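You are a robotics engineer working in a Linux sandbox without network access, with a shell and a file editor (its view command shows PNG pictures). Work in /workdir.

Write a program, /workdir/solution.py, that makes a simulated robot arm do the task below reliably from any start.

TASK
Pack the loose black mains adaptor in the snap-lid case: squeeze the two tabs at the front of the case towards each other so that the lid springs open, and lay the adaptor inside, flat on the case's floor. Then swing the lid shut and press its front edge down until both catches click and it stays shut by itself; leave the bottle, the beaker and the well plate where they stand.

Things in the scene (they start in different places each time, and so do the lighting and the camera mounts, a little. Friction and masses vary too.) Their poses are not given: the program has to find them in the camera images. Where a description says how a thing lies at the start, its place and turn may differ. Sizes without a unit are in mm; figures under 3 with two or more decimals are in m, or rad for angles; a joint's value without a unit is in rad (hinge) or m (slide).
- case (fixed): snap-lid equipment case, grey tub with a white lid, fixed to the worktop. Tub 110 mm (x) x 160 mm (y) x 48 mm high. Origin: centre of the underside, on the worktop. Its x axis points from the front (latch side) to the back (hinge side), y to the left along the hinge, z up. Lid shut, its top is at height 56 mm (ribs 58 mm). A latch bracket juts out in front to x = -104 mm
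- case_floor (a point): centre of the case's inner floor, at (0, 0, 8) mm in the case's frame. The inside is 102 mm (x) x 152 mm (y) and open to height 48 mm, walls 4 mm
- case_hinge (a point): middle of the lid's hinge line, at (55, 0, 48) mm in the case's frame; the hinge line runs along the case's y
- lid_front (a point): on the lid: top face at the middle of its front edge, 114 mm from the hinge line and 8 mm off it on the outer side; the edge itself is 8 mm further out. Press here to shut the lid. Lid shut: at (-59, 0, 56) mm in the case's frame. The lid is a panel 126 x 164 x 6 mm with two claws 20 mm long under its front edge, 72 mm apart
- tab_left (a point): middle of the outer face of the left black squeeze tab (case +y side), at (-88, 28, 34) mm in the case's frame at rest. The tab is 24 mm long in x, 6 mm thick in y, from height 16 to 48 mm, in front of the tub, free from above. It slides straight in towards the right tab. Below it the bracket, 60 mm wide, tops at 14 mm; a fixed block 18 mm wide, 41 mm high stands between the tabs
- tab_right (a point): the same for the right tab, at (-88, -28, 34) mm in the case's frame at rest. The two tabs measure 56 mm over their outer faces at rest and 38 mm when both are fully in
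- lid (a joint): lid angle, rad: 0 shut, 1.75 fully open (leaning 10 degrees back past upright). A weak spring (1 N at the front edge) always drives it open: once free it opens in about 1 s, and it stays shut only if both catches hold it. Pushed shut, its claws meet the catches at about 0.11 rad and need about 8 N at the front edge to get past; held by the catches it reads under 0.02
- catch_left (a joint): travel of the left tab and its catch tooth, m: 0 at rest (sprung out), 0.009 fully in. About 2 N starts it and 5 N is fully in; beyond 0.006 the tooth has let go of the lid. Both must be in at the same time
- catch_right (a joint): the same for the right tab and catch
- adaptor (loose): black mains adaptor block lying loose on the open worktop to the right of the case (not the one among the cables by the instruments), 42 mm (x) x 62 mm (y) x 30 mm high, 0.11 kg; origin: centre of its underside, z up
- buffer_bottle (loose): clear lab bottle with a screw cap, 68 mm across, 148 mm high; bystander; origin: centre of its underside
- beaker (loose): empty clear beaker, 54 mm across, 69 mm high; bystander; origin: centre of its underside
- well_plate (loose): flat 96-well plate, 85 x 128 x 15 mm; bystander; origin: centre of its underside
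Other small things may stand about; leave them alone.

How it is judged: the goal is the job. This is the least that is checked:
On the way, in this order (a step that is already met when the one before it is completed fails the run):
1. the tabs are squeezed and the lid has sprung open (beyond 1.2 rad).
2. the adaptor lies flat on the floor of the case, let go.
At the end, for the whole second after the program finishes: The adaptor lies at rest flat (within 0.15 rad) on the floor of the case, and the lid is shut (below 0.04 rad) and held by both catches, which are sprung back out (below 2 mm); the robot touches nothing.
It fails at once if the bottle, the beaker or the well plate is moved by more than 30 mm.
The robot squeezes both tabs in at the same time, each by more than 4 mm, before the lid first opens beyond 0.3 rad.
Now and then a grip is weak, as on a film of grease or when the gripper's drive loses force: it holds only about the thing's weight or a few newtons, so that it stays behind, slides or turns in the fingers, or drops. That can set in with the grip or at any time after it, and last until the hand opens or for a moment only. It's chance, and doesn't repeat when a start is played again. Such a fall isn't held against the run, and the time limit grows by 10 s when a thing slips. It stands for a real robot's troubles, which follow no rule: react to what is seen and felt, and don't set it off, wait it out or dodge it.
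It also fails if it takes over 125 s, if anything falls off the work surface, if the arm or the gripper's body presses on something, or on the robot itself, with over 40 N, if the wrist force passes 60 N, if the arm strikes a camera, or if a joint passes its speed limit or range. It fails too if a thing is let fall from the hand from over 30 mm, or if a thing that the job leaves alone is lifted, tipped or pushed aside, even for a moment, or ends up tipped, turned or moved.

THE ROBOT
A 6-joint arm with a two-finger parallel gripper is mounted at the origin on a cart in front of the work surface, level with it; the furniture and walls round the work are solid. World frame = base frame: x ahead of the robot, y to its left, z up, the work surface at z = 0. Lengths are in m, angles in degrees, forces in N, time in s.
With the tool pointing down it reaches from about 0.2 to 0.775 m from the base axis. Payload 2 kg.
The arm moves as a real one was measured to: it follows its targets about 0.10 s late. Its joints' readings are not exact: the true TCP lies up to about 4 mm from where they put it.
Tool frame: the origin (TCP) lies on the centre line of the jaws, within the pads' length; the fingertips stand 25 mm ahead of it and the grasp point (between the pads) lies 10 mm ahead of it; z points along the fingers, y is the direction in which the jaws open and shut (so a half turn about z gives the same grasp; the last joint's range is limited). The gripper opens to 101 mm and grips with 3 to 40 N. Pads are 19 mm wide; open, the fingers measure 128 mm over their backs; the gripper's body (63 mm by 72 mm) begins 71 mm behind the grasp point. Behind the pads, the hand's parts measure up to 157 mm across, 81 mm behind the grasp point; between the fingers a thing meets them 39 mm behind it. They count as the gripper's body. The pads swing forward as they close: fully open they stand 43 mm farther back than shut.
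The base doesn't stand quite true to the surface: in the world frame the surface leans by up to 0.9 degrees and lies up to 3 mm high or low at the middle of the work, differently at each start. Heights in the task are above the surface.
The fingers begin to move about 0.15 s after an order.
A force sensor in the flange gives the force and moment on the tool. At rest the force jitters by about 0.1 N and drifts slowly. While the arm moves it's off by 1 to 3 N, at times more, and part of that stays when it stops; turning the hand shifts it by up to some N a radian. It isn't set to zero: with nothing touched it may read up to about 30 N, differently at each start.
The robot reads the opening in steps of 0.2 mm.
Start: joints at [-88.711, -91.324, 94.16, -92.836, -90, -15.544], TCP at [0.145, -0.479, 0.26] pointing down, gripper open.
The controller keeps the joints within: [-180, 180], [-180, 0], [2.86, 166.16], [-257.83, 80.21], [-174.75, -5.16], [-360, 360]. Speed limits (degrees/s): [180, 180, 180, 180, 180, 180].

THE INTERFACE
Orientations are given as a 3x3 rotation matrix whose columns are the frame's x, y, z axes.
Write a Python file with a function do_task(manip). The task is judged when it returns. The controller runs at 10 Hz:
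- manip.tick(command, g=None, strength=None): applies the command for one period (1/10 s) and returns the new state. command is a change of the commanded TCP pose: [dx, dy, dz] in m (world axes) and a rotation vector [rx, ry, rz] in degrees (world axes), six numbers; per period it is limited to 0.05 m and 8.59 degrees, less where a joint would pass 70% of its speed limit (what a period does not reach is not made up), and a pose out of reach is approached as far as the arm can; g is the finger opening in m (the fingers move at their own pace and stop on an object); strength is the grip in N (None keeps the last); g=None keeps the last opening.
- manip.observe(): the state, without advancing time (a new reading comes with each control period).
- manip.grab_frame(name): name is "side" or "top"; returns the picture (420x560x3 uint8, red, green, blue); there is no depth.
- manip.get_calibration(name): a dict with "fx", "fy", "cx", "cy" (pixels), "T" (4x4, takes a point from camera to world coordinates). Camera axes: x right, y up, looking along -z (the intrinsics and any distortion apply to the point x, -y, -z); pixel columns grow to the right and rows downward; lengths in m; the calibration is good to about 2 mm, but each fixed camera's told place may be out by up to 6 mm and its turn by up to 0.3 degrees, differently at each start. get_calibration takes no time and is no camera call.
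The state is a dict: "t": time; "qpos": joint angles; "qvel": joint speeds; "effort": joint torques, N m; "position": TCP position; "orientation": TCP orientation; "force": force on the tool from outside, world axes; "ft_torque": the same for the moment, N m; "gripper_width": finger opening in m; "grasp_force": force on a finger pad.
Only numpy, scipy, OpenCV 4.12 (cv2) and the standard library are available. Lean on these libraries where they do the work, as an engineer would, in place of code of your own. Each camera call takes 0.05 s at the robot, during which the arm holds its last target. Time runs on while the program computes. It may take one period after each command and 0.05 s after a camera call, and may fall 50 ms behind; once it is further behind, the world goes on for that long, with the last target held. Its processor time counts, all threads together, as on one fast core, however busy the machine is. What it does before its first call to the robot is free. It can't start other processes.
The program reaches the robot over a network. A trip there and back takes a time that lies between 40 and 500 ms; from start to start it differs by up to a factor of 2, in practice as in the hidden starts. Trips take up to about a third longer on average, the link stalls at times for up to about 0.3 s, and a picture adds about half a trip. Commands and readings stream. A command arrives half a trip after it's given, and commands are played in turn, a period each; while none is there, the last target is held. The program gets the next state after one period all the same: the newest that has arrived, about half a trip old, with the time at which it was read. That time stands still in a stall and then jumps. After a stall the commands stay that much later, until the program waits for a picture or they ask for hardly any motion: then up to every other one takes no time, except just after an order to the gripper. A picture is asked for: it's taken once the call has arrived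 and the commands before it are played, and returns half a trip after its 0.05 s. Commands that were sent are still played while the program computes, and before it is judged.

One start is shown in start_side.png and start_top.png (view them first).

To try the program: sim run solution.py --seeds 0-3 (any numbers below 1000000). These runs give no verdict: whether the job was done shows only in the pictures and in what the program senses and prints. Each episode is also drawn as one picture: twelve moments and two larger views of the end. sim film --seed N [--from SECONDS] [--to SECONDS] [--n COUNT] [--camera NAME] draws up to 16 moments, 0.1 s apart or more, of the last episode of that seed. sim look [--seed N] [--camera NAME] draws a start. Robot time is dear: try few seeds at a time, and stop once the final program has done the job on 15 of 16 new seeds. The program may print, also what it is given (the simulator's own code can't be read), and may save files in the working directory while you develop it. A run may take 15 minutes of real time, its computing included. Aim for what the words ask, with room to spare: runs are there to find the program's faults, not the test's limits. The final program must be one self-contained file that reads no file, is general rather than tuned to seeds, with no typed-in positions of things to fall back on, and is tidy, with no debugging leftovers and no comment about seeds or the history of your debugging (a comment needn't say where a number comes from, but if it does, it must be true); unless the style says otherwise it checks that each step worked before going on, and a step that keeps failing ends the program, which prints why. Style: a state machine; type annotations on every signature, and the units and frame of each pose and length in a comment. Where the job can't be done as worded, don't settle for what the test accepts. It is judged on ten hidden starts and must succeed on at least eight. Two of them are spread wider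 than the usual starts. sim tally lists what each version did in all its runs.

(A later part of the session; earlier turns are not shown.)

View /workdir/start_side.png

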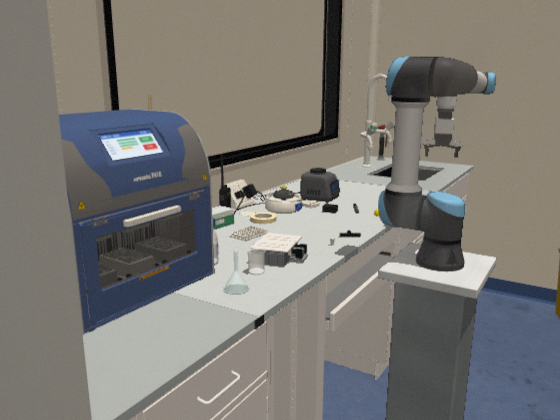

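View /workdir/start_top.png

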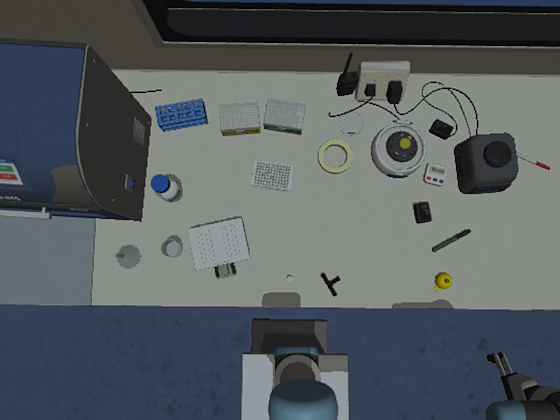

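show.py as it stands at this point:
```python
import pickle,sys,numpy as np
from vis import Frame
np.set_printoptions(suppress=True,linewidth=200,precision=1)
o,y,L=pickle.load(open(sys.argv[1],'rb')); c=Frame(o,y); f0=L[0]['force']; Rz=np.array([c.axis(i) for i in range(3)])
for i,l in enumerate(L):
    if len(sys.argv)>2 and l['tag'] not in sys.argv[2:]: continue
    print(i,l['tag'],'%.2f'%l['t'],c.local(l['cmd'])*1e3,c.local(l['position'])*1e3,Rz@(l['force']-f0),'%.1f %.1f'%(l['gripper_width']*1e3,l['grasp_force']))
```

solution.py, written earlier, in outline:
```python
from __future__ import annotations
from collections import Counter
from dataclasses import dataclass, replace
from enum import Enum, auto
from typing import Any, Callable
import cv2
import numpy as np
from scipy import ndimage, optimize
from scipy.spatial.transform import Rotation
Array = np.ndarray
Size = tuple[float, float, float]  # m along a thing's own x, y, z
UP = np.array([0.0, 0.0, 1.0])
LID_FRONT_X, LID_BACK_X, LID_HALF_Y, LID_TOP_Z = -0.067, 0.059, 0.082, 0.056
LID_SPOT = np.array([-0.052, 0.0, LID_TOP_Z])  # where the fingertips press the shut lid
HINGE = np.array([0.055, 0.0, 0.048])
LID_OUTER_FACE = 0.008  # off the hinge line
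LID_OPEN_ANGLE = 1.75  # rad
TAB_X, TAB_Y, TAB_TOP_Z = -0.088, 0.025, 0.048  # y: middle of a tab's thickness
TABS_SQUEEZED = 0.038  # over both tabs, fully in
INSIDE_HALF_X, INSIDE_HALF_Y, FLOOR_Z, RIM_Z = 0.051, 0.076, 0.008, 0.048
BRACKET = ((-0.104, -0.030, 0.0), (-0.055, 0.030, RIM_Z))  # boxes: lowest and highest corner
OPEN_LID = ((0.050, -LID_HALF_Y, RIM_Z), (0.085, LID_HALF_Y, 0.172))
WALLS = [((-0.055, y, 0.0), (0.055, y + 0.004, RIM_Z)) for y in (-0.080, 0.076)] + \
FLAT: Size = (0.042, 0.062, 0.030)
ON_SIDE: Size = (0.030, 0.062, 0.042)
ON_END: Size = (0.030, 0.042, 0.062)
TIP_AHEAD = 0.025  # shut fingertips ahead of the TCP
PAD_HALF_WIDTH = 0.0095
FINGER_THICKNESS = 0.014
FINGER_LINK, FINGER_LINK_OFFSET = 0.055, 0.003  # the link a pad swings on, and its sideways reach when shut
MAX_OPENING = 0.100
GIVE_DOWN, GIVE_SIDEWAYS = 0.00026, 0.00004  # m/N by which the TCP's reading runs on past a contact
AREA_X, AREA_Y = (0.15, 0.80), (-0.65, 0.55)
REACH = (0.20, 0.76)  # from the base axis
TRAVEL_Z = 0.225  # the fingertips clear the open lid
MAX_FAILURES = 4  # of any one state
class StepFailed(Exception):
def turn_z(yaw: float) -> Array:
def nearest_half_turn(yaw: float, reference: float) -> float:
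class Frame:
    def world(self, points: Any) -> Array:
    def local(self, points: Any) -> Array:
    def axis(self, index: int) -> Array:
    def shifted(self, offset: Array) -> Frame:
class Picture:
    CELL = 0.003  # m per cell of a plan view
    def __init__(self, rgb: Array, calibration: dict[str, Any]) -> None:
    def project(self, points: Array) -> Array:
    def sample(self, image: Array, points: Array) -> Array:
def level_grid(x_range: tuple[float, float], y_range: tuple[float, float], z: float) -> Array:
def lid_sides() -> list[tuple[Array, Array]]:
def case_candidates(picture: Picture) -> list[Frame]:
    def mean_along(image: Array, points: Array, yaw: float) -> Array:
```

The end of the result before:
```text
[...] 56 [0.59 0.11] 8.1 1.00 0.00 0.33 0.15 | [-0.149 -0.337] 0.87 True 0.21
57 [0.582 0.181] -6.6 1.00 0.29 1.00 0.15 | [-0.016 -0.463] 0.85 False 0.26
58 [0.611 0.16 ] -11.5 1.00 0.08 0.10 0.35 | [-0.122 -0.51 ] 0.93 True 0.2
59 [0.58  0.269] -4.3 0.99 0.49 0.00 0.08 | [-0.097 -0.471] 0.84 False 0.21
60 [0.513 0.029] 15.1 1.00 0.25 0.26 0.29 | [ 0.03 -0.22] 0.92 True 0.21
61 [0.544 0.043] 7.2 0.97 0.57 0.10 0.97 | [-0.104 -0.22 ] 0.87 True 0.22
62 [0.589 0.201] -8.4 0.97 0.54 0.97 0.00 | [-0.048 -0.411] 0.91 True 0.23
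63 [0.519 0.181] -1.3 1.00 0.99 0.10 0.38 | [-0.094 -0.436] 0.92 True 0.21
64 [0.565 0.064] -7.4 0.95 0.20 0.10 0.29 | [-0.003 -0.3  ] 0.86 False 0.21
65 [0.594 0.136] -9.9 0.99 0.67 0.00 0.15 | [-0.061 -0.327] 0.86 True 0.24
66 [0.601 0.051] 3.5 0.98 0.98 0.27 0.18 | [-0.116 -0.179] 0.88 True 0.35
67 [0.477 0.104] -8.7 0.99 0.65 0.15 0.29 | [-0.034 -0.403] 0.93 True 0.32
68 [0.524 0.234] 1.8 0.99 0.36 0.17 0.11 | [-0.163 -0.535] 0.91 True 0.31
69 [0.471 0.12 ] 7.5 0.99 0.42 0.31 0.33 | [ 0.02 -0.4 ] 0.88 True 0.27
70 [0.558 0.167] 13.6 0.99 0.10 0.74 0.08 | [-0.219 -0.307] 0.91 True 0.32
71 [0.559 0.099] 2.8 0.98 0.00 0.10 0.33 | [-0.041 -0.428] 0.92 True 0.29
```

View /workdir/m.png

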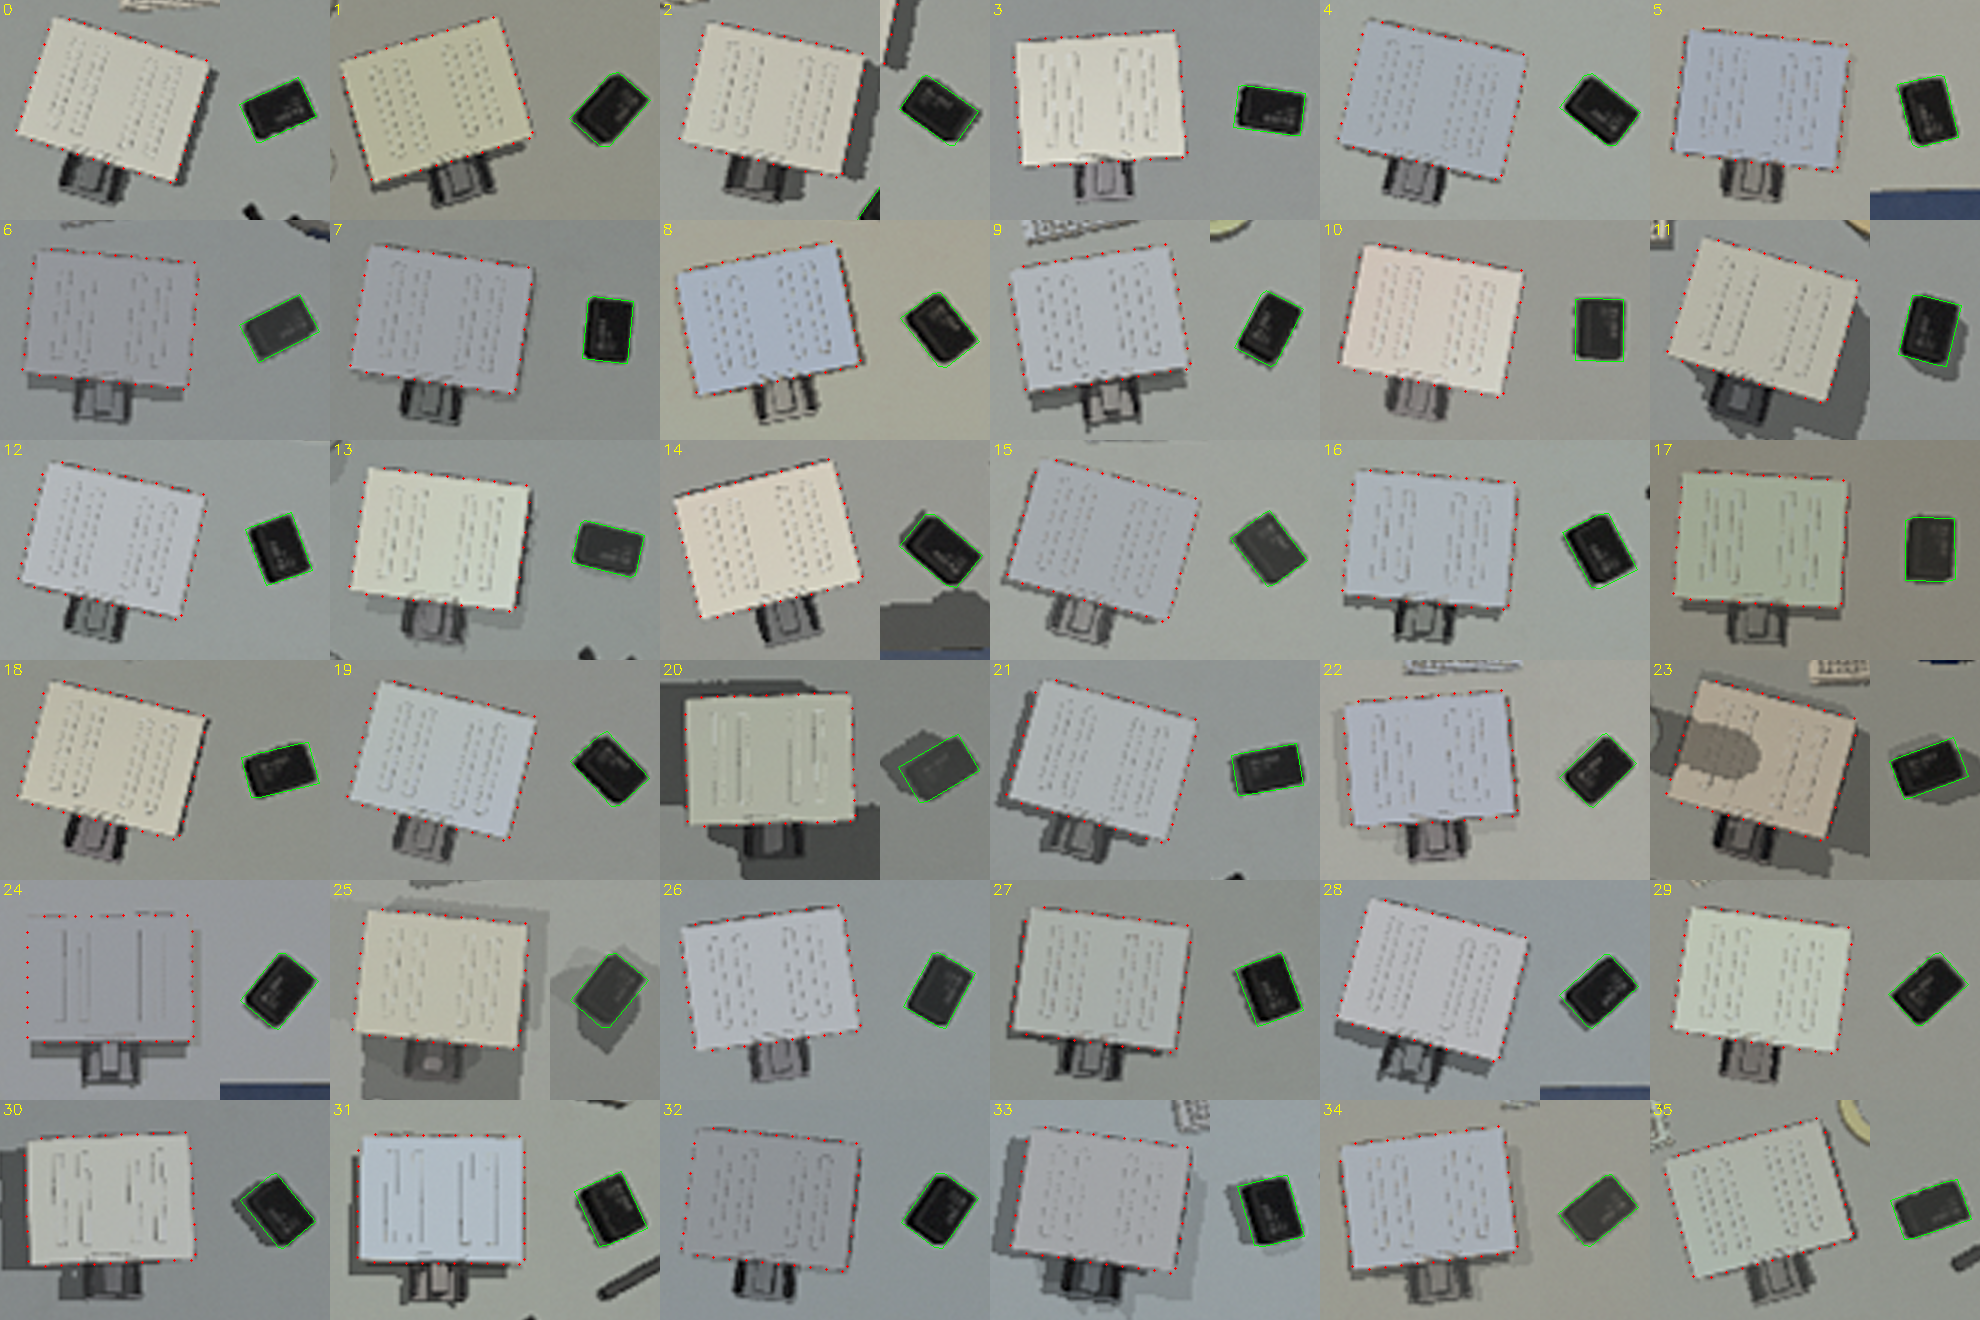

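```bash
cd /workdir; cat solution.py dev_tail.py > dev.py; sim run dev.py --seeds 0
```

```text
seed 0: ran (57.36 s, 0.26 s of it while the program computed)
  peaks (forces smoothed over 0.04 s; joint_speed as a share of its limit): {'wrist_N': 44.0, 'joint_speed': 0.53}
  printed:
       0.0 s  SURVEY
       0.0 s  FEEL_CASE
    DBG touch the lid 13.9
    DBG touch the lid's front edge 18.1
      11.4 s  OPEN_LID
    DBG squeeze [-7.  -9.7 11.8] 3.1 8.31362072378397
    DBG squeeze [-6.4 -5.8 12.9] -1.0 8.206222280859947
    DBG delta [-4.1 -3.1  3.1] Frame(origin=array([0.60090404, 0.09588414, 0.        ]), yaw=np.float64(-0.2939752957518428))
    DBG lid 0.9818181818181818
      21.1 s  FIND_ADAPTOR
    DBG spot [-0.046 -0.223  0.   ] 0.91 1.34 (0.042, 0.062, 0.03)
    DBG block [ -41.6 -229.     0. ] 40.0 (0.042, 0.062, 0.03) 0.91
      21.1 s  PICK
    DBG touch the adaptor 42.2
    DBG top 0.03868025867945662 0.042
    DBG grip 0.040952999999999996 29.02717888355255
      32.0 s  PLACE
    DBG touch the case's floor 42.5
    DBG floor 0.021078581367191707 0.040952999999999996 32.65699803829193
      42.2 s  FIND_ADAPTOR
    DBG spot [-0.005  0.003  0.   ] 0.93 1.07 (0.042, 0.062, 0.03)
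    DBG block [-4.6 -1.2  8. ] 89.0 (0.042, 0.062, 0.03) 0.93
      42.2 s  SHUT_LID
    DBG press 12.638515974636604 -0.0005862906779485755
    DBG lid 0.0
      55.5 s  DONE: the adaptor is in the case and the lid stays shut
    LOG d/r178630.pkl
seed 0 drawn, picture: /workdir/pics/film_4_0.png
1 run
```

View /workdir/pics/film_4_0.png

```bash
cd /workdir; cat > show.py <<'E'
import pickle,sys,numpy as np
from solution import *
np.set_printoptions(suppress=True,linewidth=200,precision=1)
d=pickle.load(open(sys.argv[1],'rb')); c=Frame(*d['case']); L=d['log']; Rz=turn_z(c.yaw).T
a,b=map(float,sys.argv[2:4]); cmd=L[0]['position']*1; f0=None
for l in L:
    cmd=cmd+l['c'][:3]
    if a<=l['t']<=b:
        if f0 is None: f0=l['force']
        tip=l['position']+l['orientation'][:,2]*tip_reach(l['gripper_width'])
        print('%.2f'%l['t'],'tip',c.local(tip)*1e3,'lead',Rz@(cmd-l['position'])*1e3,'F',Rz@(l['force']-f0),'%.1f %.1f'%(l['gripper_width']*1e3,l['grasp_force']),l['g'] if l['g'] is not None else '')
E
python3 show.py d/r178630.pkl 13.5 17.5; echo;python3 show.py d/r178630.pkl 24 28; echo; python3 show.py d/r178630.pkl 35.5 39.5;echo; python3 show.py d/r178630.pkl 45 53
```

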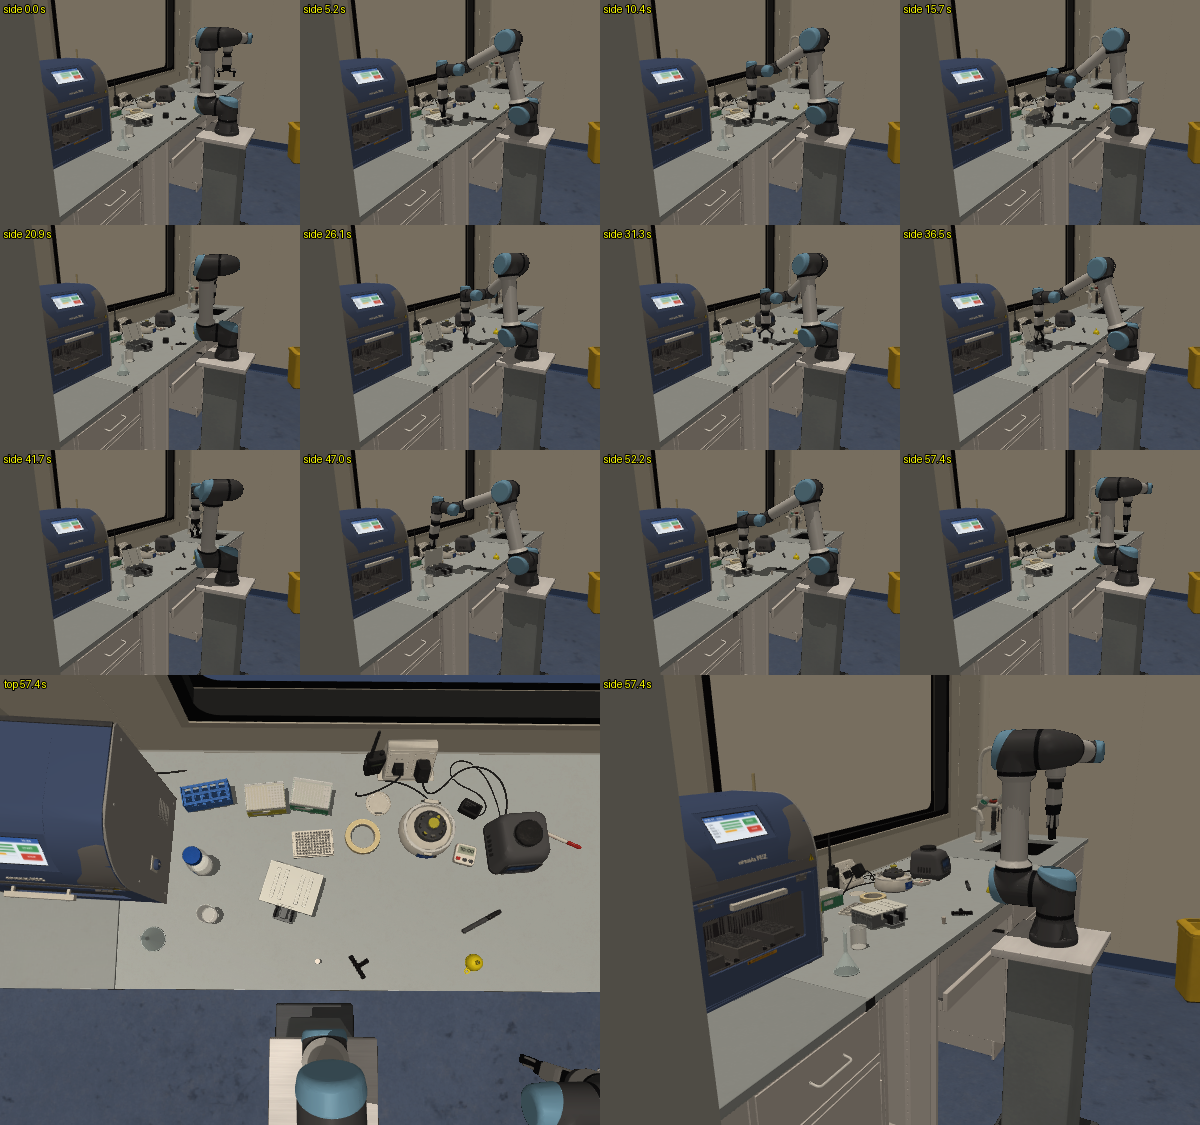

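```text
13.60 tip [-91.8   3.1 103.1] lead [ -0.   -0.  -16.5] F [0. 0. 0.] 94.1 0.0 
13.70 tip [-91.7   3.2 101.6] lead [ -0.1  -0.  -25.9] F [ 0.1  0.  -0. ] 94.1 0.0 
13.80 tip [-91.7   3.2  97.3] lead [ -0.1  -0.  -32.6] F [-0.2 -0.8  0.9] 94.1 0.0 
13.86 tip [-91.7   3.2  93.6] lead [ -0.1  -0.  -37.2] F [-0.8  0.1  0.2] 94.1 0.0 
13.97 tip [-91.6   3.2  84.2] lead [ -0.2  -0.1 -33.3] F [-1.  -0.1  1.4] 94.1 0.0 
14.09 tip [-91.7   3.2  70.7] lead [ -0.1  -0.  -22.6] F [-1.1  0.3  0.7] 94.1 0.0 
14.19 tip [-91.8   3.1  61.1] lead [  0.    0.  -12.9] F [-0.1  0.1 -0.6] 94.1 0.0 
14.29 tip [-91.9   3.1  54.1] lead [ 0.1  0.  -5.9] F [ 0.1  0.7 -0.3] 94.1 0.0 
14.39 tip [-91.8   3.1  49.9] lead [ 0.   0.  -1.7] F [ 0.3 -0.1 -0.5] 94.1 0.0 
14.49 tip [-91.9   3.1  48.3] lead [ 0.1  0.  -0.1] F [ 0.1  0.2 -0.3] 94.1 0.0 
14.59 tip [-91.8   3.1  48.1] lead [0. 0. 0.] F [-0.   0.3 -0.4] 94.1 0.0 
14.68 tip [-91.8   3.1  48.1] lead [0. 0. 0.] F [ 0.1  0.  -0.4] 94.1 0.0 0.032
14.78 tip [-91.8   3.1  48.1] lead [0. 0. 0.] F [ 0.2  0.  -0.4] 94.1 0.0 
14.89 tip [-91.8   3.1  48.1] lead [0. 0. 0.] F [-0.1  0.1  0. ] 94.1 0.0 
14.98 tip [-91.8   3.1  48.1] lead [-0. -0. -0.] F [-0.1  0.1 -0.3] 94.1 0.0 
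15.09 tip [-90.5   3.1  41.1] lead [-0. -0. -0.] F [-0.1  0.1 -0.2] 86.2 0.0 
15.18 tip [-89.3   3.1  33.9] lead [0. 0. 0.] F [-0.1  0.1 -0.2] 74.8 0.0 
15.30 tip [-88.    3.   26.7] lead [-0.   0.2 -0. ] F [-0.5 -2.9  1.4] 58.3 1.3 
15.38 tip [-87.3   2.9  23.5] lead [-0.1  0.3 -0.1] F [-1.8 -1.9  4.9] 47.9 3.3 
15.47 tip [-86.9   2.3  22. ] lead [-0.2  0.8 -0.3] F [ -7.3 -10.1  12.2] 41.1 8.2 
15.57 tip [-86.9   2.3  22. ] lead [-0.2  0.8 -0.3] F [-7.  -9.4 11.4] 41.1 8.3 
15.69 tip [-86.9   2.3  22.1] lead [-0.2  0.3 -0.3] F [-7.2 -9.6 11.2] 41.1 8.3 
15.78 tip [-86.9   2.3  22. ] lead [-0.2 -0.3 -0.3] F [-7.1 -9.4 11.1] 41.1 8.3 
15.88 tip [-86.9   2.3  22.1] lead [-0.2 -0.8 -0.3] F [-6.9 -9.5 11.2] 41.1 8.3 
16.00 tip [-86.9   2.   22. ] lead [-0.2 -1.1 -0.4] F [-7.3 -8.6 12.3] 40.8 8.1 
16.09 tip [-86.9   1.7  21.9] lead [-0.2 -1.3 -0.4] F [-6.7 -7.  12.1] 40.2 7.7 
16.19 tip [-86.8   1.1  21.7] lead [-0.2 -0.8 -0.5] F [-6.6 -7.3 12.2] 39.1 8.1 
16.29 tip [-86.7   0.7  21.5] lead [-0.3 -0.3 -0.5] F [-6.8 -7.  12.5] 38.1 8.1 
16.39 tip [-86.6   0.2  21.4] lead [-0.3  0.2 -0.6] F [-7.  -6.6 12.8] 37.4 8.1 
16.48 tip [-86.6  -0.   21.4] lead [-0.3  0.3 -0.6] F [-6.6 -5.4 12.3] 37.0 8.2 
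16.60 tip [-86.6  -0.   21.4] lead [-0.3  0.4 -0.6] F [-6.4 -5.5 12.5] 37.0 8.2 
16.70 tip [-86.6  -0.   21.4] lead [-0.3  0.4 -0.6] F [-6.4 -5.5 12.2] 37.0 8.2 0.075
16.76 tip [-86.6  -0.   21.4] lead [-0.3  0.4 -0.6] F [-6.5 -5.4 12.3] 37.0 8.2 
16.88 tip [-86.7  -0.   21.1] lead [-0.2  0.4 -0.6] F [-17.2  -6.7  22.9] 35.9 16.3 
16.98 tip [-86.7   0.   21.3] lead [-0.2  0.3 -0.7] F [-10.7  -6.9  18.3] 35.9 15.5 
17.08 tip [-87.    0.2  22.7] lead [-0.2  0.1 -0.2] F [ 3.7 -0.  -5.2] 44.1 3.7 
17.19 tip [-88.1   0.2  26.3] lead [0.1 0.2 0.2] F [ 0.1 -0.1 -0.4] 57.8 0.0 
17.28 tip [-88.8   0.3  31.2] lead [-0.  0.  0.] F [-0.1  0.4 -0.1] 69.4 0.0 
17.38 tip [-89.3   0.4  34. ] lead [-0.  0. -0.] F [ 0.2  0.1 -0.6] 75.0 0.0 
17.48 tip [-89.3   0.4  34. ] lead [-1.3  0.   3.3] F [ 0.   0.1 -0.8] 75.0 0.0 

24.05 tip [ -41.9 -229.    54.2] lead [ 0.2 -0.  -9.2] F [0. 0. 0.] -0.0 0.0 
24.06 tip [ -41.9 -229.    53.3] lead [ 0.2 -0.  -8.3] F [ 0.5 -0.5 -0.3] -0.0 0.0 
24.06 tip [ -41.9 -229.    53.3] lead [ 0.2 -0.  -8.3] F [ 0.5 -0.5 -0.3] -0.0 0.0 
24.34 tip [ -41.7 -229.    45. ] lead [ 0. -0.  0.] F [ 1.6 -1.2  1.8] -0.0 0.0 
24.44 tip [ -41.6 -229.    45. ] lead [ 0. -0.  0.] F [ 1.5 -0.9  1.8] -0.0 0.0 
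24.56 tip [ -41.6 -229.    45. ] lead [-0.  -0.  -1.3] F [ 1.5 -0.9  1.7] -0.0 0.0 
24.66 tip [ -41.6 -229.    45. ] lead [ 0.  -0.  -2.6] F [ 1.6 -0.6  1.7] -0.0 0.0 
24.74 tip [ -41.6 -229.    45. ] lead [-0.  -0.  -3.8] F [ 1.4 -1.2  1.9] -0.0 0.0 
24.83 tip [ -41.6 -229.    44.4] lead [-0.  0. -4.] F [ 1.4 -0.6  1.6] -0.0 0.0 
24.95 tip [ -41.6 -229.    43. ] lead [-0.   0.  -3.1] F [ 1.5 -0.8  1.4] -0.0 0.0 
25.02 tip [ -41.6 -229.    42.2] lead [-0.   0.  -3.5] F [ 1.4 -1.   1.6] -0.0 0.0 
25.13 tip [ -41.6 -229.    40.9] lead [ 0.  -0.  -3.3] F [ 1.4 -0.8  1.4] -0.0 0.0 
25.23 tip [ -41.6 -229.    40.3] lead [ 0.  -0.  -3.9] F [ 1.7 -1.2  1.5] -0.0 0.0 
25.34 tip [ -41.6 -229.    39.3] lead [-0.   0.  -3.5] F [ 0.8 -0.8  1.5] -0.0 0.0 
25.44 tip [ -41.6 -229.    38.3] lead [-0.  -0.  -3.5] F [ 1.3 -0.6  1.5] -0.0 0.0 
25.56 tip [ -41.6 -229.    37. ] lead [-0.  -0.  -3.2] F [ 1.2 -0.7  1.4] -0.0 0.0 
25.62 tip [ -41.6 -229.    36.4] lead [ 0.   0.  -3.9] F [ 1.7 -0.9  1.5] -0.0 0.0 
25.72 tip [ -41.6 -229.    35.7] lead [-0.   0.  -3.7] F [ 0.7 -0.6  1.9] -0.0 0.0 
25.78 tip [ -41.6 -229.    35. ] lead [-0.   0.  -3.9] F [ 1.3 -0.4  2. ] -0.0 0.0 
25.78 tip [ -41.6 -229.    35. ] lead [-0.   0.  -4.5] F [ 1.3 -0.4  2. ] -0.0 0.0 
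26.04 tip [ -41.7 -229.    32.4] lead [ 0.  -0.  -1.8] F [ 1.3 -1.1  2.1] -0.0 0.0 
26.13 tip [ -41.6 -229.    32. ] lead [ 0.  -0.  -2.7] F [ 1.4 -0.9  1.7] -0.0 0.0 
26.25 tip [ -41.6 -229.    31.3] lead [-0.   0.  -3.4] F [ 1.4 -0.9  1.8] -0.0 0.0 
26.34 tip [ -41.6 -229.    30.8] lead [ 0.  -0.  -3.9] F [ 1.4 -1.1  1.3] -0.0 0.0 
26.45 tip [ -41.6 -229.    30.5] lead [-0.   0.  -4.2] F [ 1.3 -1.1  1.6] -0.0 0.0 
26.52 tip [ -41.6 -229.    29.8] lead [-0.   0.  -3.8] F [ 1.1 -0.5  1.5] -0.0 0.0 
26.65 tip [ -41.6 -229.    28.3] lead [-0. -0. -3.] F [ 0.2 -0.4  7.7] 0.0 3.7 
26.75 tip [ -41.  -229.1   28. ] lead [-0.6  0.1 -2.7] F [-4.1 -0.  24.4] 0.0 11.6 
26.80 tip [ -40.7 -229.1   28. ] lead [-0.8  0.1 -2.7] F [-5.3  0.2 28.8] 0.0 13.7 
26.92 tip [ -40.4 -229.2   27.9] lead [-1.1  0.1 -2.6] F [-6.7  0.7 34.6] 0.2 16.6 
26.92 tip [ -40.4 -229.2   27.9] lead [-1.1  0.1 -2.6] F [-6.7  0.7 34.6] 0.2 16.6 
27.13 tip [ -39.9 -229.2   27.8] lead [-1.6  0.2 -2.5] F [-8.8  1.2 44.1] 0.2 21.4 
27.22 tip [ -39.9 -229.2   27.8] lead [-1.6  0.2 -2.5] F [-8.9  1.3 44. ] 0.2 21.4 
27.32 tip [ -39.9 -229.2   27.8] lead [-1.6  0.2  1. ] F [-8.7  1.6 44.3] 0.2 21.3 
27.45 tip [ -39.9 -229.2   27.8] lead [-1.6  0.2  4.5] F [-8.9  1.3 44. ] 0.2 21.3 
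27.53 tip [ -39.9 -229.2   27.8] lead [-1.6  0.2  7.9] F [-8.8  1.4 44.1] 0.2 21.3 
27.65 tip [ -40.2 -229.2   28.2] lead [-1.3  0.2 11. ] F [ 3.2 -1.4  8. ] 0.0 3.4 
27.75 tip [ -41.6 -229.    29.7] lead [-0.  0. 13.] F [ 1.1 -1.   1.3] -0.0 0.0 
27.85 tip [ -41.6 -229.    33. ] lead [ 0.  -0.   9.7] F [ 0.6 -1.   1.1] -0.0 0.0 0.07600000000000001
27.95 tip [ -41.6 -229.    36.4] lead [-0.   0.   6.3] F [ 1.3 -1.5  1.1] -0.0 0.0 

35.51 tip [ -3.9 -37.8  82. ] lead [-0.1 37.8 -2.2] F [0. 0. 0.] 41.0 28.5 
35.62 tip [ -4.  -19.   81.9] lead [ 0.  19.  -6.7] F [ 0.8  1.2 -0.7] 41.0 28.5 
35.76 tip [-4.1 -5.5 81.9] lead [  0.1   5.5 -13.4] F [ 1.3  1.4 -2.1] 41.0 28.5 
35.83 tip [-4.  -1.5 81.8] lead [  0.    1.5 -22.3] F [-0.1  1.7 -1.3] 41.0 28.5 
35.92 tip [-4.  -0.2 80.4] lead [  0.    0.2 -29.9] F [ 0.1  0.4 -0.6] 41.0 28.5 
36.05 tip [-4.  0. 75.] lead [  0.   -0.  -31.3] F [ 0.5  0.9 -0.3] 41.0 28.5 
36.14 tip [-3.9  0.  69.1] lead [ -0.1  -0.  -29.9] F [-0.8  0.7 -0.9] 41.0 28.5 
36.26 tip [-4.   0.  59.1] lead [ -0.   -0.  -22.1] F [-0.7  0.3 -2.1] 41.0 28.5 
36.36 tip [-4.1 -0.  50.6] lead [  0.1   0.  -13.6] F [-0.7 -0.9 -1.9] 41.0 28.5 
36.46 tip [-4.1 -0.  43.9] lead [ 0.1  0.  -6.9] F [ 0.3  0.2 -1.5] 41.0 28.5 
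36.56 tip [-4.1 -0.  39.5] lead [ 0.1  0.  -2.5] F [ 0.9  0.5 -1.4] 41.0 28.5 
36.63 tip [-4.2 -0.  37.6] lead [ 0.1  0.  -0.6] F [ 0.   0.7 -1.4] 41.0 28.5 
36.76 tip [-4.1 -0.  36.9] lead [0.1 0.  0.1] F [ 0.1  0.7 -1.1] 41.0 28.5 
36.85 tip [-4.1 -0.  36.9] lead [0.1 0.  0.1] F [-0.1  0.6 -0.9] 41.0 28.5 
36.95 tip [-4.1 -0.  36.9] lead [ 0.1  0.  -1.2] F [ 0.3  0.9 -0.9] 41.0 28.5 
37.06 tip [-4.1 -0.  36.9] lead [ 0.1  0.  -2.5] F [ 0.2  0.9 -1.2] 41.0 28.5 
37.15 tip [-4.  -0.  36.9] lead [ 0.   0.  -3.8] F [-0.   0.5 -0.8] 41.0 28.5 
37.23 tip [-4.   0.  36.3] lead [ 0.  -0.  -3.9] F [ 0.2  0.5 -0.8] 41.0 28.5 
37.31 tip [-4.  -0.  35.4] lead [ 0.   0.  -3.6] F [ 0.6  0.2 -1. ] 41.0 28.5 
37.43 tip [-4.1 -0.  33.9] lead [ 0.1  0.  -3. ] F [ 0.6  0.5 -1. ] 41.0 28.5 
37.55 tip [-4.1 -0.  32.7] lead [ 0.1  0.  -3.1] F [ 0.6  0.3 -1.5] 41.0 28.5 
37.65 tip [-4.1 -0.  32. ] lead [ 0.1  0.  -3.7] F [ 0.2  0.2 -0.8] 41.0 28.5 
37.75 tip [-4.1 -0.  31.2] lead [ 0.   0.  -3.7] F [ 0.5  0.3 -0.9] 41.0 28.5 
37.85 tip [-4.  -0.  30.1] lead [ 0.   0.  -3.4] F [ 0.   0.3 -0.7] 41.0 28.5 
37.95 tip [-4.1 -0.  28.9] lead [ 0.1  0.  -3.2] F [ 0.6  0.9 -0.7] 41.0 28.5 
38.02 tip [-4.1 -0.  28. ] lead [ 0.1  0.  -3.7] F [-0.3  0.9 -1. ] 41.0 28.5 
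38.16 tip [-3.6  0.1 27.6] lead [-0.4 -0.1 -4. ] F [-1.8 -0.4 10.4] 41.0 29.6 
38.24 tip [-3.2  0.2 27.4] lead [-0.8 -0.2 -3.8] F [-2.8 -1.3 19.6] 41.0 30.5 
38.35 tip [-2.5  0.4 27.2] lead [-1.4 -0.4 -3.6] F [-5.5 -1.1 33. ] 41.0 31.8 
38.46 tip [-2.   0.6 27. ] lead [-1.9 -0.5 -3.5] F [-7.4 -1.6 41.5] 41.0 32.6 
38.54 tip [-1.9  0.6 27. ] lead [-2.  -0.6 -3.5] F [-7.5 -1.6 41.6] 41.0 32.7 
38.63 tip [-1.9  0.6 27. ] lead [-2.  -0.6 -0.8] F [-7.8 -1.5 41.6] 41.0 32.6 
38.76 tip [-1.9  0.6 27. ] lead [-2.  -0.6  1.9] F [-7.5 -1.7 41.7] 41.0 32.6 
38.83 tip [-1.9  0.6 27. ] lead [-2.  -0.6  4.6] F [-7.6 -1.6 41.5] 41.0 32.6 
38.93 tip [-2.1  0.6 27.4] lead [-1.8 -0.5  7. ] F [ 3.   1.7 13.4] 41.0 30.0 
39.04 tip [-3.7  0.1 28. ] lead [-0.3 -0.1  9.1] F [ 0.1  1.  -2.1] 41.0 28.5 
39.15 tip [-4.1 -0.  30.4] lead [0.1 0.  6.7] F [-0.   1.4 -2. ] 41.0 28.5 0.056953
39.25 tip [-4.1 -0.  33. ] lead [0.1 0.  4. ] F [-0.3  0.8 -2. ] 41.0 28.5 
39.31 tip [-4.1 -0.  34.6] lead [0.  0.  2.5] F [ 0.2  0.7 -2.1] 41.0 28.5 
39.45 tip [-4.   0.  36.9] lead [-0.  -0.   0.2] F [ 0.1  0.5 -1.5] 41.0 28.5 

45.00 tip [  53.6 -106.8  203.3] lead [53.9 99.6 -5.5] F [0. 0. 0.] -0.0 0.0 
45.12 tip [ 76.8 -64.6 201. ] lead [34.9 64.6 -3.5] F [-1.5 -1.2  0.4] -0.0 0.0 
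45.23 tip [ 91.4 -37.8 199.5] lead [20.5 37.8 -4.6] F [-1.3 -1.7  0.6] -0.0 0.0 
45.33 tip [102.1 -18.2 198.4] lead [10.  18.2 -8.7] F [-0.4  0.6 -0.9] -0.0 0.0 
45.43 tip [109.2  -5.1 197.6] lead [  2.9   5.1 -15.8] F [-1.  -0.7 -1. ] -0.0 0.0 
45.54 tip [111.9  -0.4 196.1] lead [  0.3   0.4 -24.9] F [-0.8 -0.7 -0.7] -0.0 0.0 
45.56 tip [112.   -0.2 195.7] lead [  0.2   0.2 -34.9] F [-1.2 -0.9  0.1] -0.0 0.0 
45.73 tip [112.3   0.  187.3] lead [ -0.1  -0.  -34.4] F [-1.4  0.1  0.2] -0.0 0.0 
45.83 tip [112.3   0.  177.8] lead [ -0.1  -0.  -30.2] F [ 0.1 -0.3  0.2] -0.0 0.0 
45.93 tip [112.3   0.  167.5] lead [ -0.1  -0.  -22.5] F [-1.7  0.2 -0.5] -0.0 0.0 
46.02 tip [112.2  -0.  158.7] lead [ -1.7   0.  -13.7] F [-0.2 -0.4 -0.5] -0.0 0.0 
46.14 tip [112.1  -0.  150.6] lead [-5.1  0.  -5.6] F [-0.8  0.5 -0.1] -0.0 0.0 
46.23 tip [112.2  -0.  146.8] lead [-10.4   0.   -1.8] F [-1.   0.   0.2] -0.0 0.0 
46.33 tip [111.3  -0.  145. ] lead [-16.5   0.   -0.1] F [-0.9 -0.  -0.7] -0.0 0.0 
46.43 tip [109.   -0.  144.9] lead [-22.6   0.    1.3] F [-0.5  0.9 -1.1] -0.0 0.0 
46.52 tip [105.8  -0.  144.9] lead [-27.7   0.    3.6] F [-0.5  0.8 -0.9] -0.0 0.0 
46.62 tip [100.3  -0.  144.9] lead [-30.7   0.    5.2] F [ 1.4 -0.5  0.6] -0.0 0.5 
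46.73 tip [ 92.5  -0.  145.6] lead [-31.5   0.    5.4] F [-1.5  0.4  0.3] 0.0 0.5 
46.83 tip [ 84.1  -0.  147. ] lead [-31.8   0.    4.1] F [-0.7 -0.4 -1.1] -0.0 0.2 
46.94 tip [ 74.3  -0.  149.2] lead [-30.6   0.    1.3] F [-0.2  0.7 -1.6] -0.0 0.2 
47.03 tip [ 66.5   0.  150.4] lead [-31.4  -0.   -1.3] F [-0.3 -0.1 -0.9] -0.0 0.3 
47.09 tip [ 61.4   0.  150.8] lead [-34.6  -0.   -3.8] F [-0.9  0.6  0.9] -0.0 0.3 
47.23 tip [ 48.8   0.  150.8] lead [-30.5  -0.   -6.8] F [ 0.6  0.9 -1.3] -0.0 0.4 
47.33 tip [ 40.6   0.  150. ] lead [-30.6  -0.   -9.8] F [ 0.8  0.6 -1.3] -0.0 0.4 
47.40 tip [ 33.8   0.  148.8] lead [-31.7  -0.  -13. ] F [ 0.8  0.9 -0.2] -0.0 0.4 
47.53 tip [ 22.1   0.  145.6] lead [-27.7  -0.  -14.9] F [ 0.6 -0.5 -0.9] -0.0 0.4 
47.62 tip [ 15.    0.  142.9] lead [-27.6  -0.  -17.9] F [-0.3 -0.5  0.1] -0.0 0.4 
47.73 tip [  5.4  -0.  138.3] lead [-24.6   0.  -19.5] F [-0.1  0.6  0. ] -0.0 0.4 
47.83 tip [ -1.7   0.  134.1] lead [-23.5  -0.  -22. ] F [1.3 1.4 0.7] -0.0 0.4 
47.93 tip [ -9.7   0.  128.4] lead [-21.2  -0.  -23.3] F [1.3 1.2 0.9] -0.0 0.4 
48.03 tip [-16.6   0.  122.6] lead [-19.5  -0.  -24.8] F [0.5 1.  2.5] -0.0 0.4 
48.14 tip [-23.4   0.  115.7] lead [-17.4  -0.  -25.5] F [0.4 0.5 0.6] -0.0 0.4 
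48.22 tip [-27.6  -0.  110.7] lead [-16.3   0.  -26.8] F [1.5 0.1 0.7] -0.0 0.4 
48.33 tip [-33.3   0.  103.1] lead [-12.7  -0.  -24. ] F [ 0.5 -0.   1.9] -0.0 0.4 
48.43 tip [-38.2   0.   95.1] lead [ -8.9  -0.  -19.3] F [0.8 0.1 1. ] -0.0 0.4 
48.52 tip [-41.7   0.   88.7] lead [ -6.   -0.  -14.5] F [-0.4 -0.3  1.8] 0.0 0.4 
48.58 tip [-43.4   0.   85.1] lead [ -5.2  -0.  -10.9] F [-0.8  0.1  1.9] 0.0 0.4 
48.72 tip [-46.    0.   78.8] lead [-3.4 -0.  -4.5] F [ 0.3 -0.8  1.7] 0.0 0.4 
48.80 tip [-47.    0.   76.2] lead [-3.3 -0.  -2. ] F [-0.6  0.4  1.3] 0.0 0.4 
48.92 tip [-47.8  -0.   74.5] lead [-3.3  0.  -0.3] F [-0.2  0.1  1.2] 0.0 0.4 
49.03 tip [-48.8  -0.   74.3] lead [-3.2  0.  -0.1] F [0.3 0.  2. ] -0.0 0.4 
49.13 tip [-49.6  -0.   74.3] lead [-2.4  0.  -0.1] F [-0.4  0.1  2.1] -0.0 0.4 
49.23 tip [-50.4   0.   74.3] lead [-1.6 -0.  -0.1] F [-0.7  0.6  1.6] -0.0 0.4 
49.34 tip [-51.4   0.   74.3] lead [-0.6 -0.  -0.1] F [-0.3  0.4  1.9] -0.0 0.4 
49.41 tip [-51.7   0.   74.3] lead [-0.3 -0.  -0.1] F [ 0.  -0.1  1.6] -0.0 0.4 
49.50 tip [-51.8   0.   74.3] lead [-0.2 -0.  -0.1] F [0.3 0.1 1.4] -0.0 0.4 
49.63 tip [-51.8   0.   74.3] lead [-0.1  0.  -1.5] F [0.1 0.1 1.4] -0.0 0.4 
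49.73 tip [-51.8   0.   74.3] lead [-0.1 -0.  -3. ] F [0.1 0.2 1.4] -0.0 0.4 
49.83 tip [-51.8   0.   74.3] lead [-0.1 -0.  -4.4] F [0.2 0.1 1.4] -0.0 0.4 
49.91 tip [-51.8   0.   74. ] lead [-0.1 -0.  -4.7] F [-0.4  0.2  1.5] -0.0 0.4 
50.00 tip [-52.    0.   72.8] lead [-0.  -0.  -3.8] F [-1.3  0.1  2. ] 0.0 0.4 
50.13 tip [-52.    0.   70.9] lead [ 0.  -0.  -3.1] F [-1.6  0.6  1.8] 0.0 0.4 
50.23 tip [-52.1   0.   69.9] lead [ 0.1 -0.  -3.5] F [-2.   0.1  1.9] 0.0 0.4 
50.33 tip [-52.1   0.   69.2] lead [ 0.1 -0.  -4.3] F [-2.3  0.1  2.8] 0.0 0.7 
50.42 tip [-52.1   0.1  68.8] lead [ 0.1 -0.1 -4.5] F [-4.4 -0.3  6.5] 0.0 2.7 
50.52 tip [-52.1   0.1  67.9] lead [ 0.1 -0.1 -4.1] F [-8.1 -1.2 11.5] 0.0 5.0 
50.64 tip [-52.4   0.1  66.1] lead [ 0.3 -0.1 -3.2] F [-9.6 -1.  11.7] 0.0 5.1 
50.73 tip [-52.5   0.1  65.1] lead [ 0.5 -0.1 -3.6] F [-10.   -1.   12.6] 0.0 5.2 
50.73 tip [-52.5   0.1  65.1] lead [ 0.5 -0.1 -5. ] F [-10.   -1.   12.6] 0.0 5.2 
50.92 tip [-52.6   0.1  63.8] lead [ 0.6 -0.1 -3.8] F [-11.9  -1.8  13.9] 0.0 6.1 
51.03 tip [-52.4   0.2  63.2] lead [ 0.3 -0.2 -4.4] F [-7.4 -0.5  9. ] 0.0 3.6 
51.13 tip [-52.3   0.2  62.1] lead [ 0.3 -0.2 -3.9] F [-5.5 -0.4  5.7] 0.0 2.3 
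51.23 tip [-52.2   0.1  60.6] lead [ 0.2 -0.1 -3.5] F [-4.7  0.6  5.4] 0.0 2.0 
51.33 tip [-52.2   0.1  59.4] lead [ 0.2 -0.1 -3.7] F [-3.2  0.5  3.7] 0.0 1.2 
51.42 tip [-52.1   0.1  58.6] lead [ 0.1 -0.1 -4.1] F [-1.5  0.4  1.4] 0.0 0.2 
51.53 tip [-52.    0.   57.5] lead [-0. -0. -4.] F [-1.2  0.2  1.1] -0.0 0.0 
51.64 tip [-52.    0.   56.2] lead [ 0.  -0.  -3.6] F [-1.7 -0.   3.1] -0.0 0.8 
51.74 tip [-52.    0.1  55. ] lead [ 0.  -0.1 -3.5] F [-3.9 -0.4  6. ] -0.0 2.5 
51.83 tip [-52.1   0.1  54.2] lead [ 0.1 -0.1 -2.7] F [-4.9 -0.6  8.3] 0.0 3.6 
51.93 tip [-52.1   0.1  53.3] lead [ 0.1 -0.1 -1.8] F [-7.3 -1.2 10.4] 0.0 5.0 
52.03 tip [-52.1   0.1  52.4] lead [ 0.1 -0.1 -0.9] F [-8.1 -1.3 13.3] 0.0 6.3 
52.10 tip [-52.1   0.1  52.2] lead [ 0.1 -0.1 -0.7] F [-8.4 -1.4 13.8] 0.0 6.7 
52.23 tip [-52.1   0.1  52.1] lead [ 0.1 -0.1 -0.6] F [-8.9 -1.7 14. ] 0.0 6.7 
52.32 tip [-52.1   0.1  52.1] lead [ 0.1 -0.1  0.1] F [-8.9 -1.8 13.7] 0.0 6.7 
52.42 tip [-52.1   0.1  52.1] lead [ 0.1 -0.1  1.6] F [-8.9 -1.7 14. ] 0.0 6.7 
52.54 tip [-52.1   0.1  52.2] lead [ 0.1 -0.1  3.8] F [-8.4 -1.5 13.7] 0.0 6.7 
52.62 tip [-52.1   0.1  52.5] lead [ 0.1 -0.1  6.5] F [-8.2 -1.5 12.7] 0.0 6.1 
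52.73 tip [-52.1   0.1  53.6] lead [ 0.1 -0.1  8.4] F [-6.5 -0.7  8.7] 0.0 4.4 
52.84 tip [-52.1   0.   55.6] lead [ 0.1 -0.   8.6] F [-2.2 -0.   3. ] -0.0 1.2 
52.92 tip [-52.    0.   57.7] lead [ 0. -0.  8.] F [-0.9 -0.4  0.6] -0.0 0.0
```

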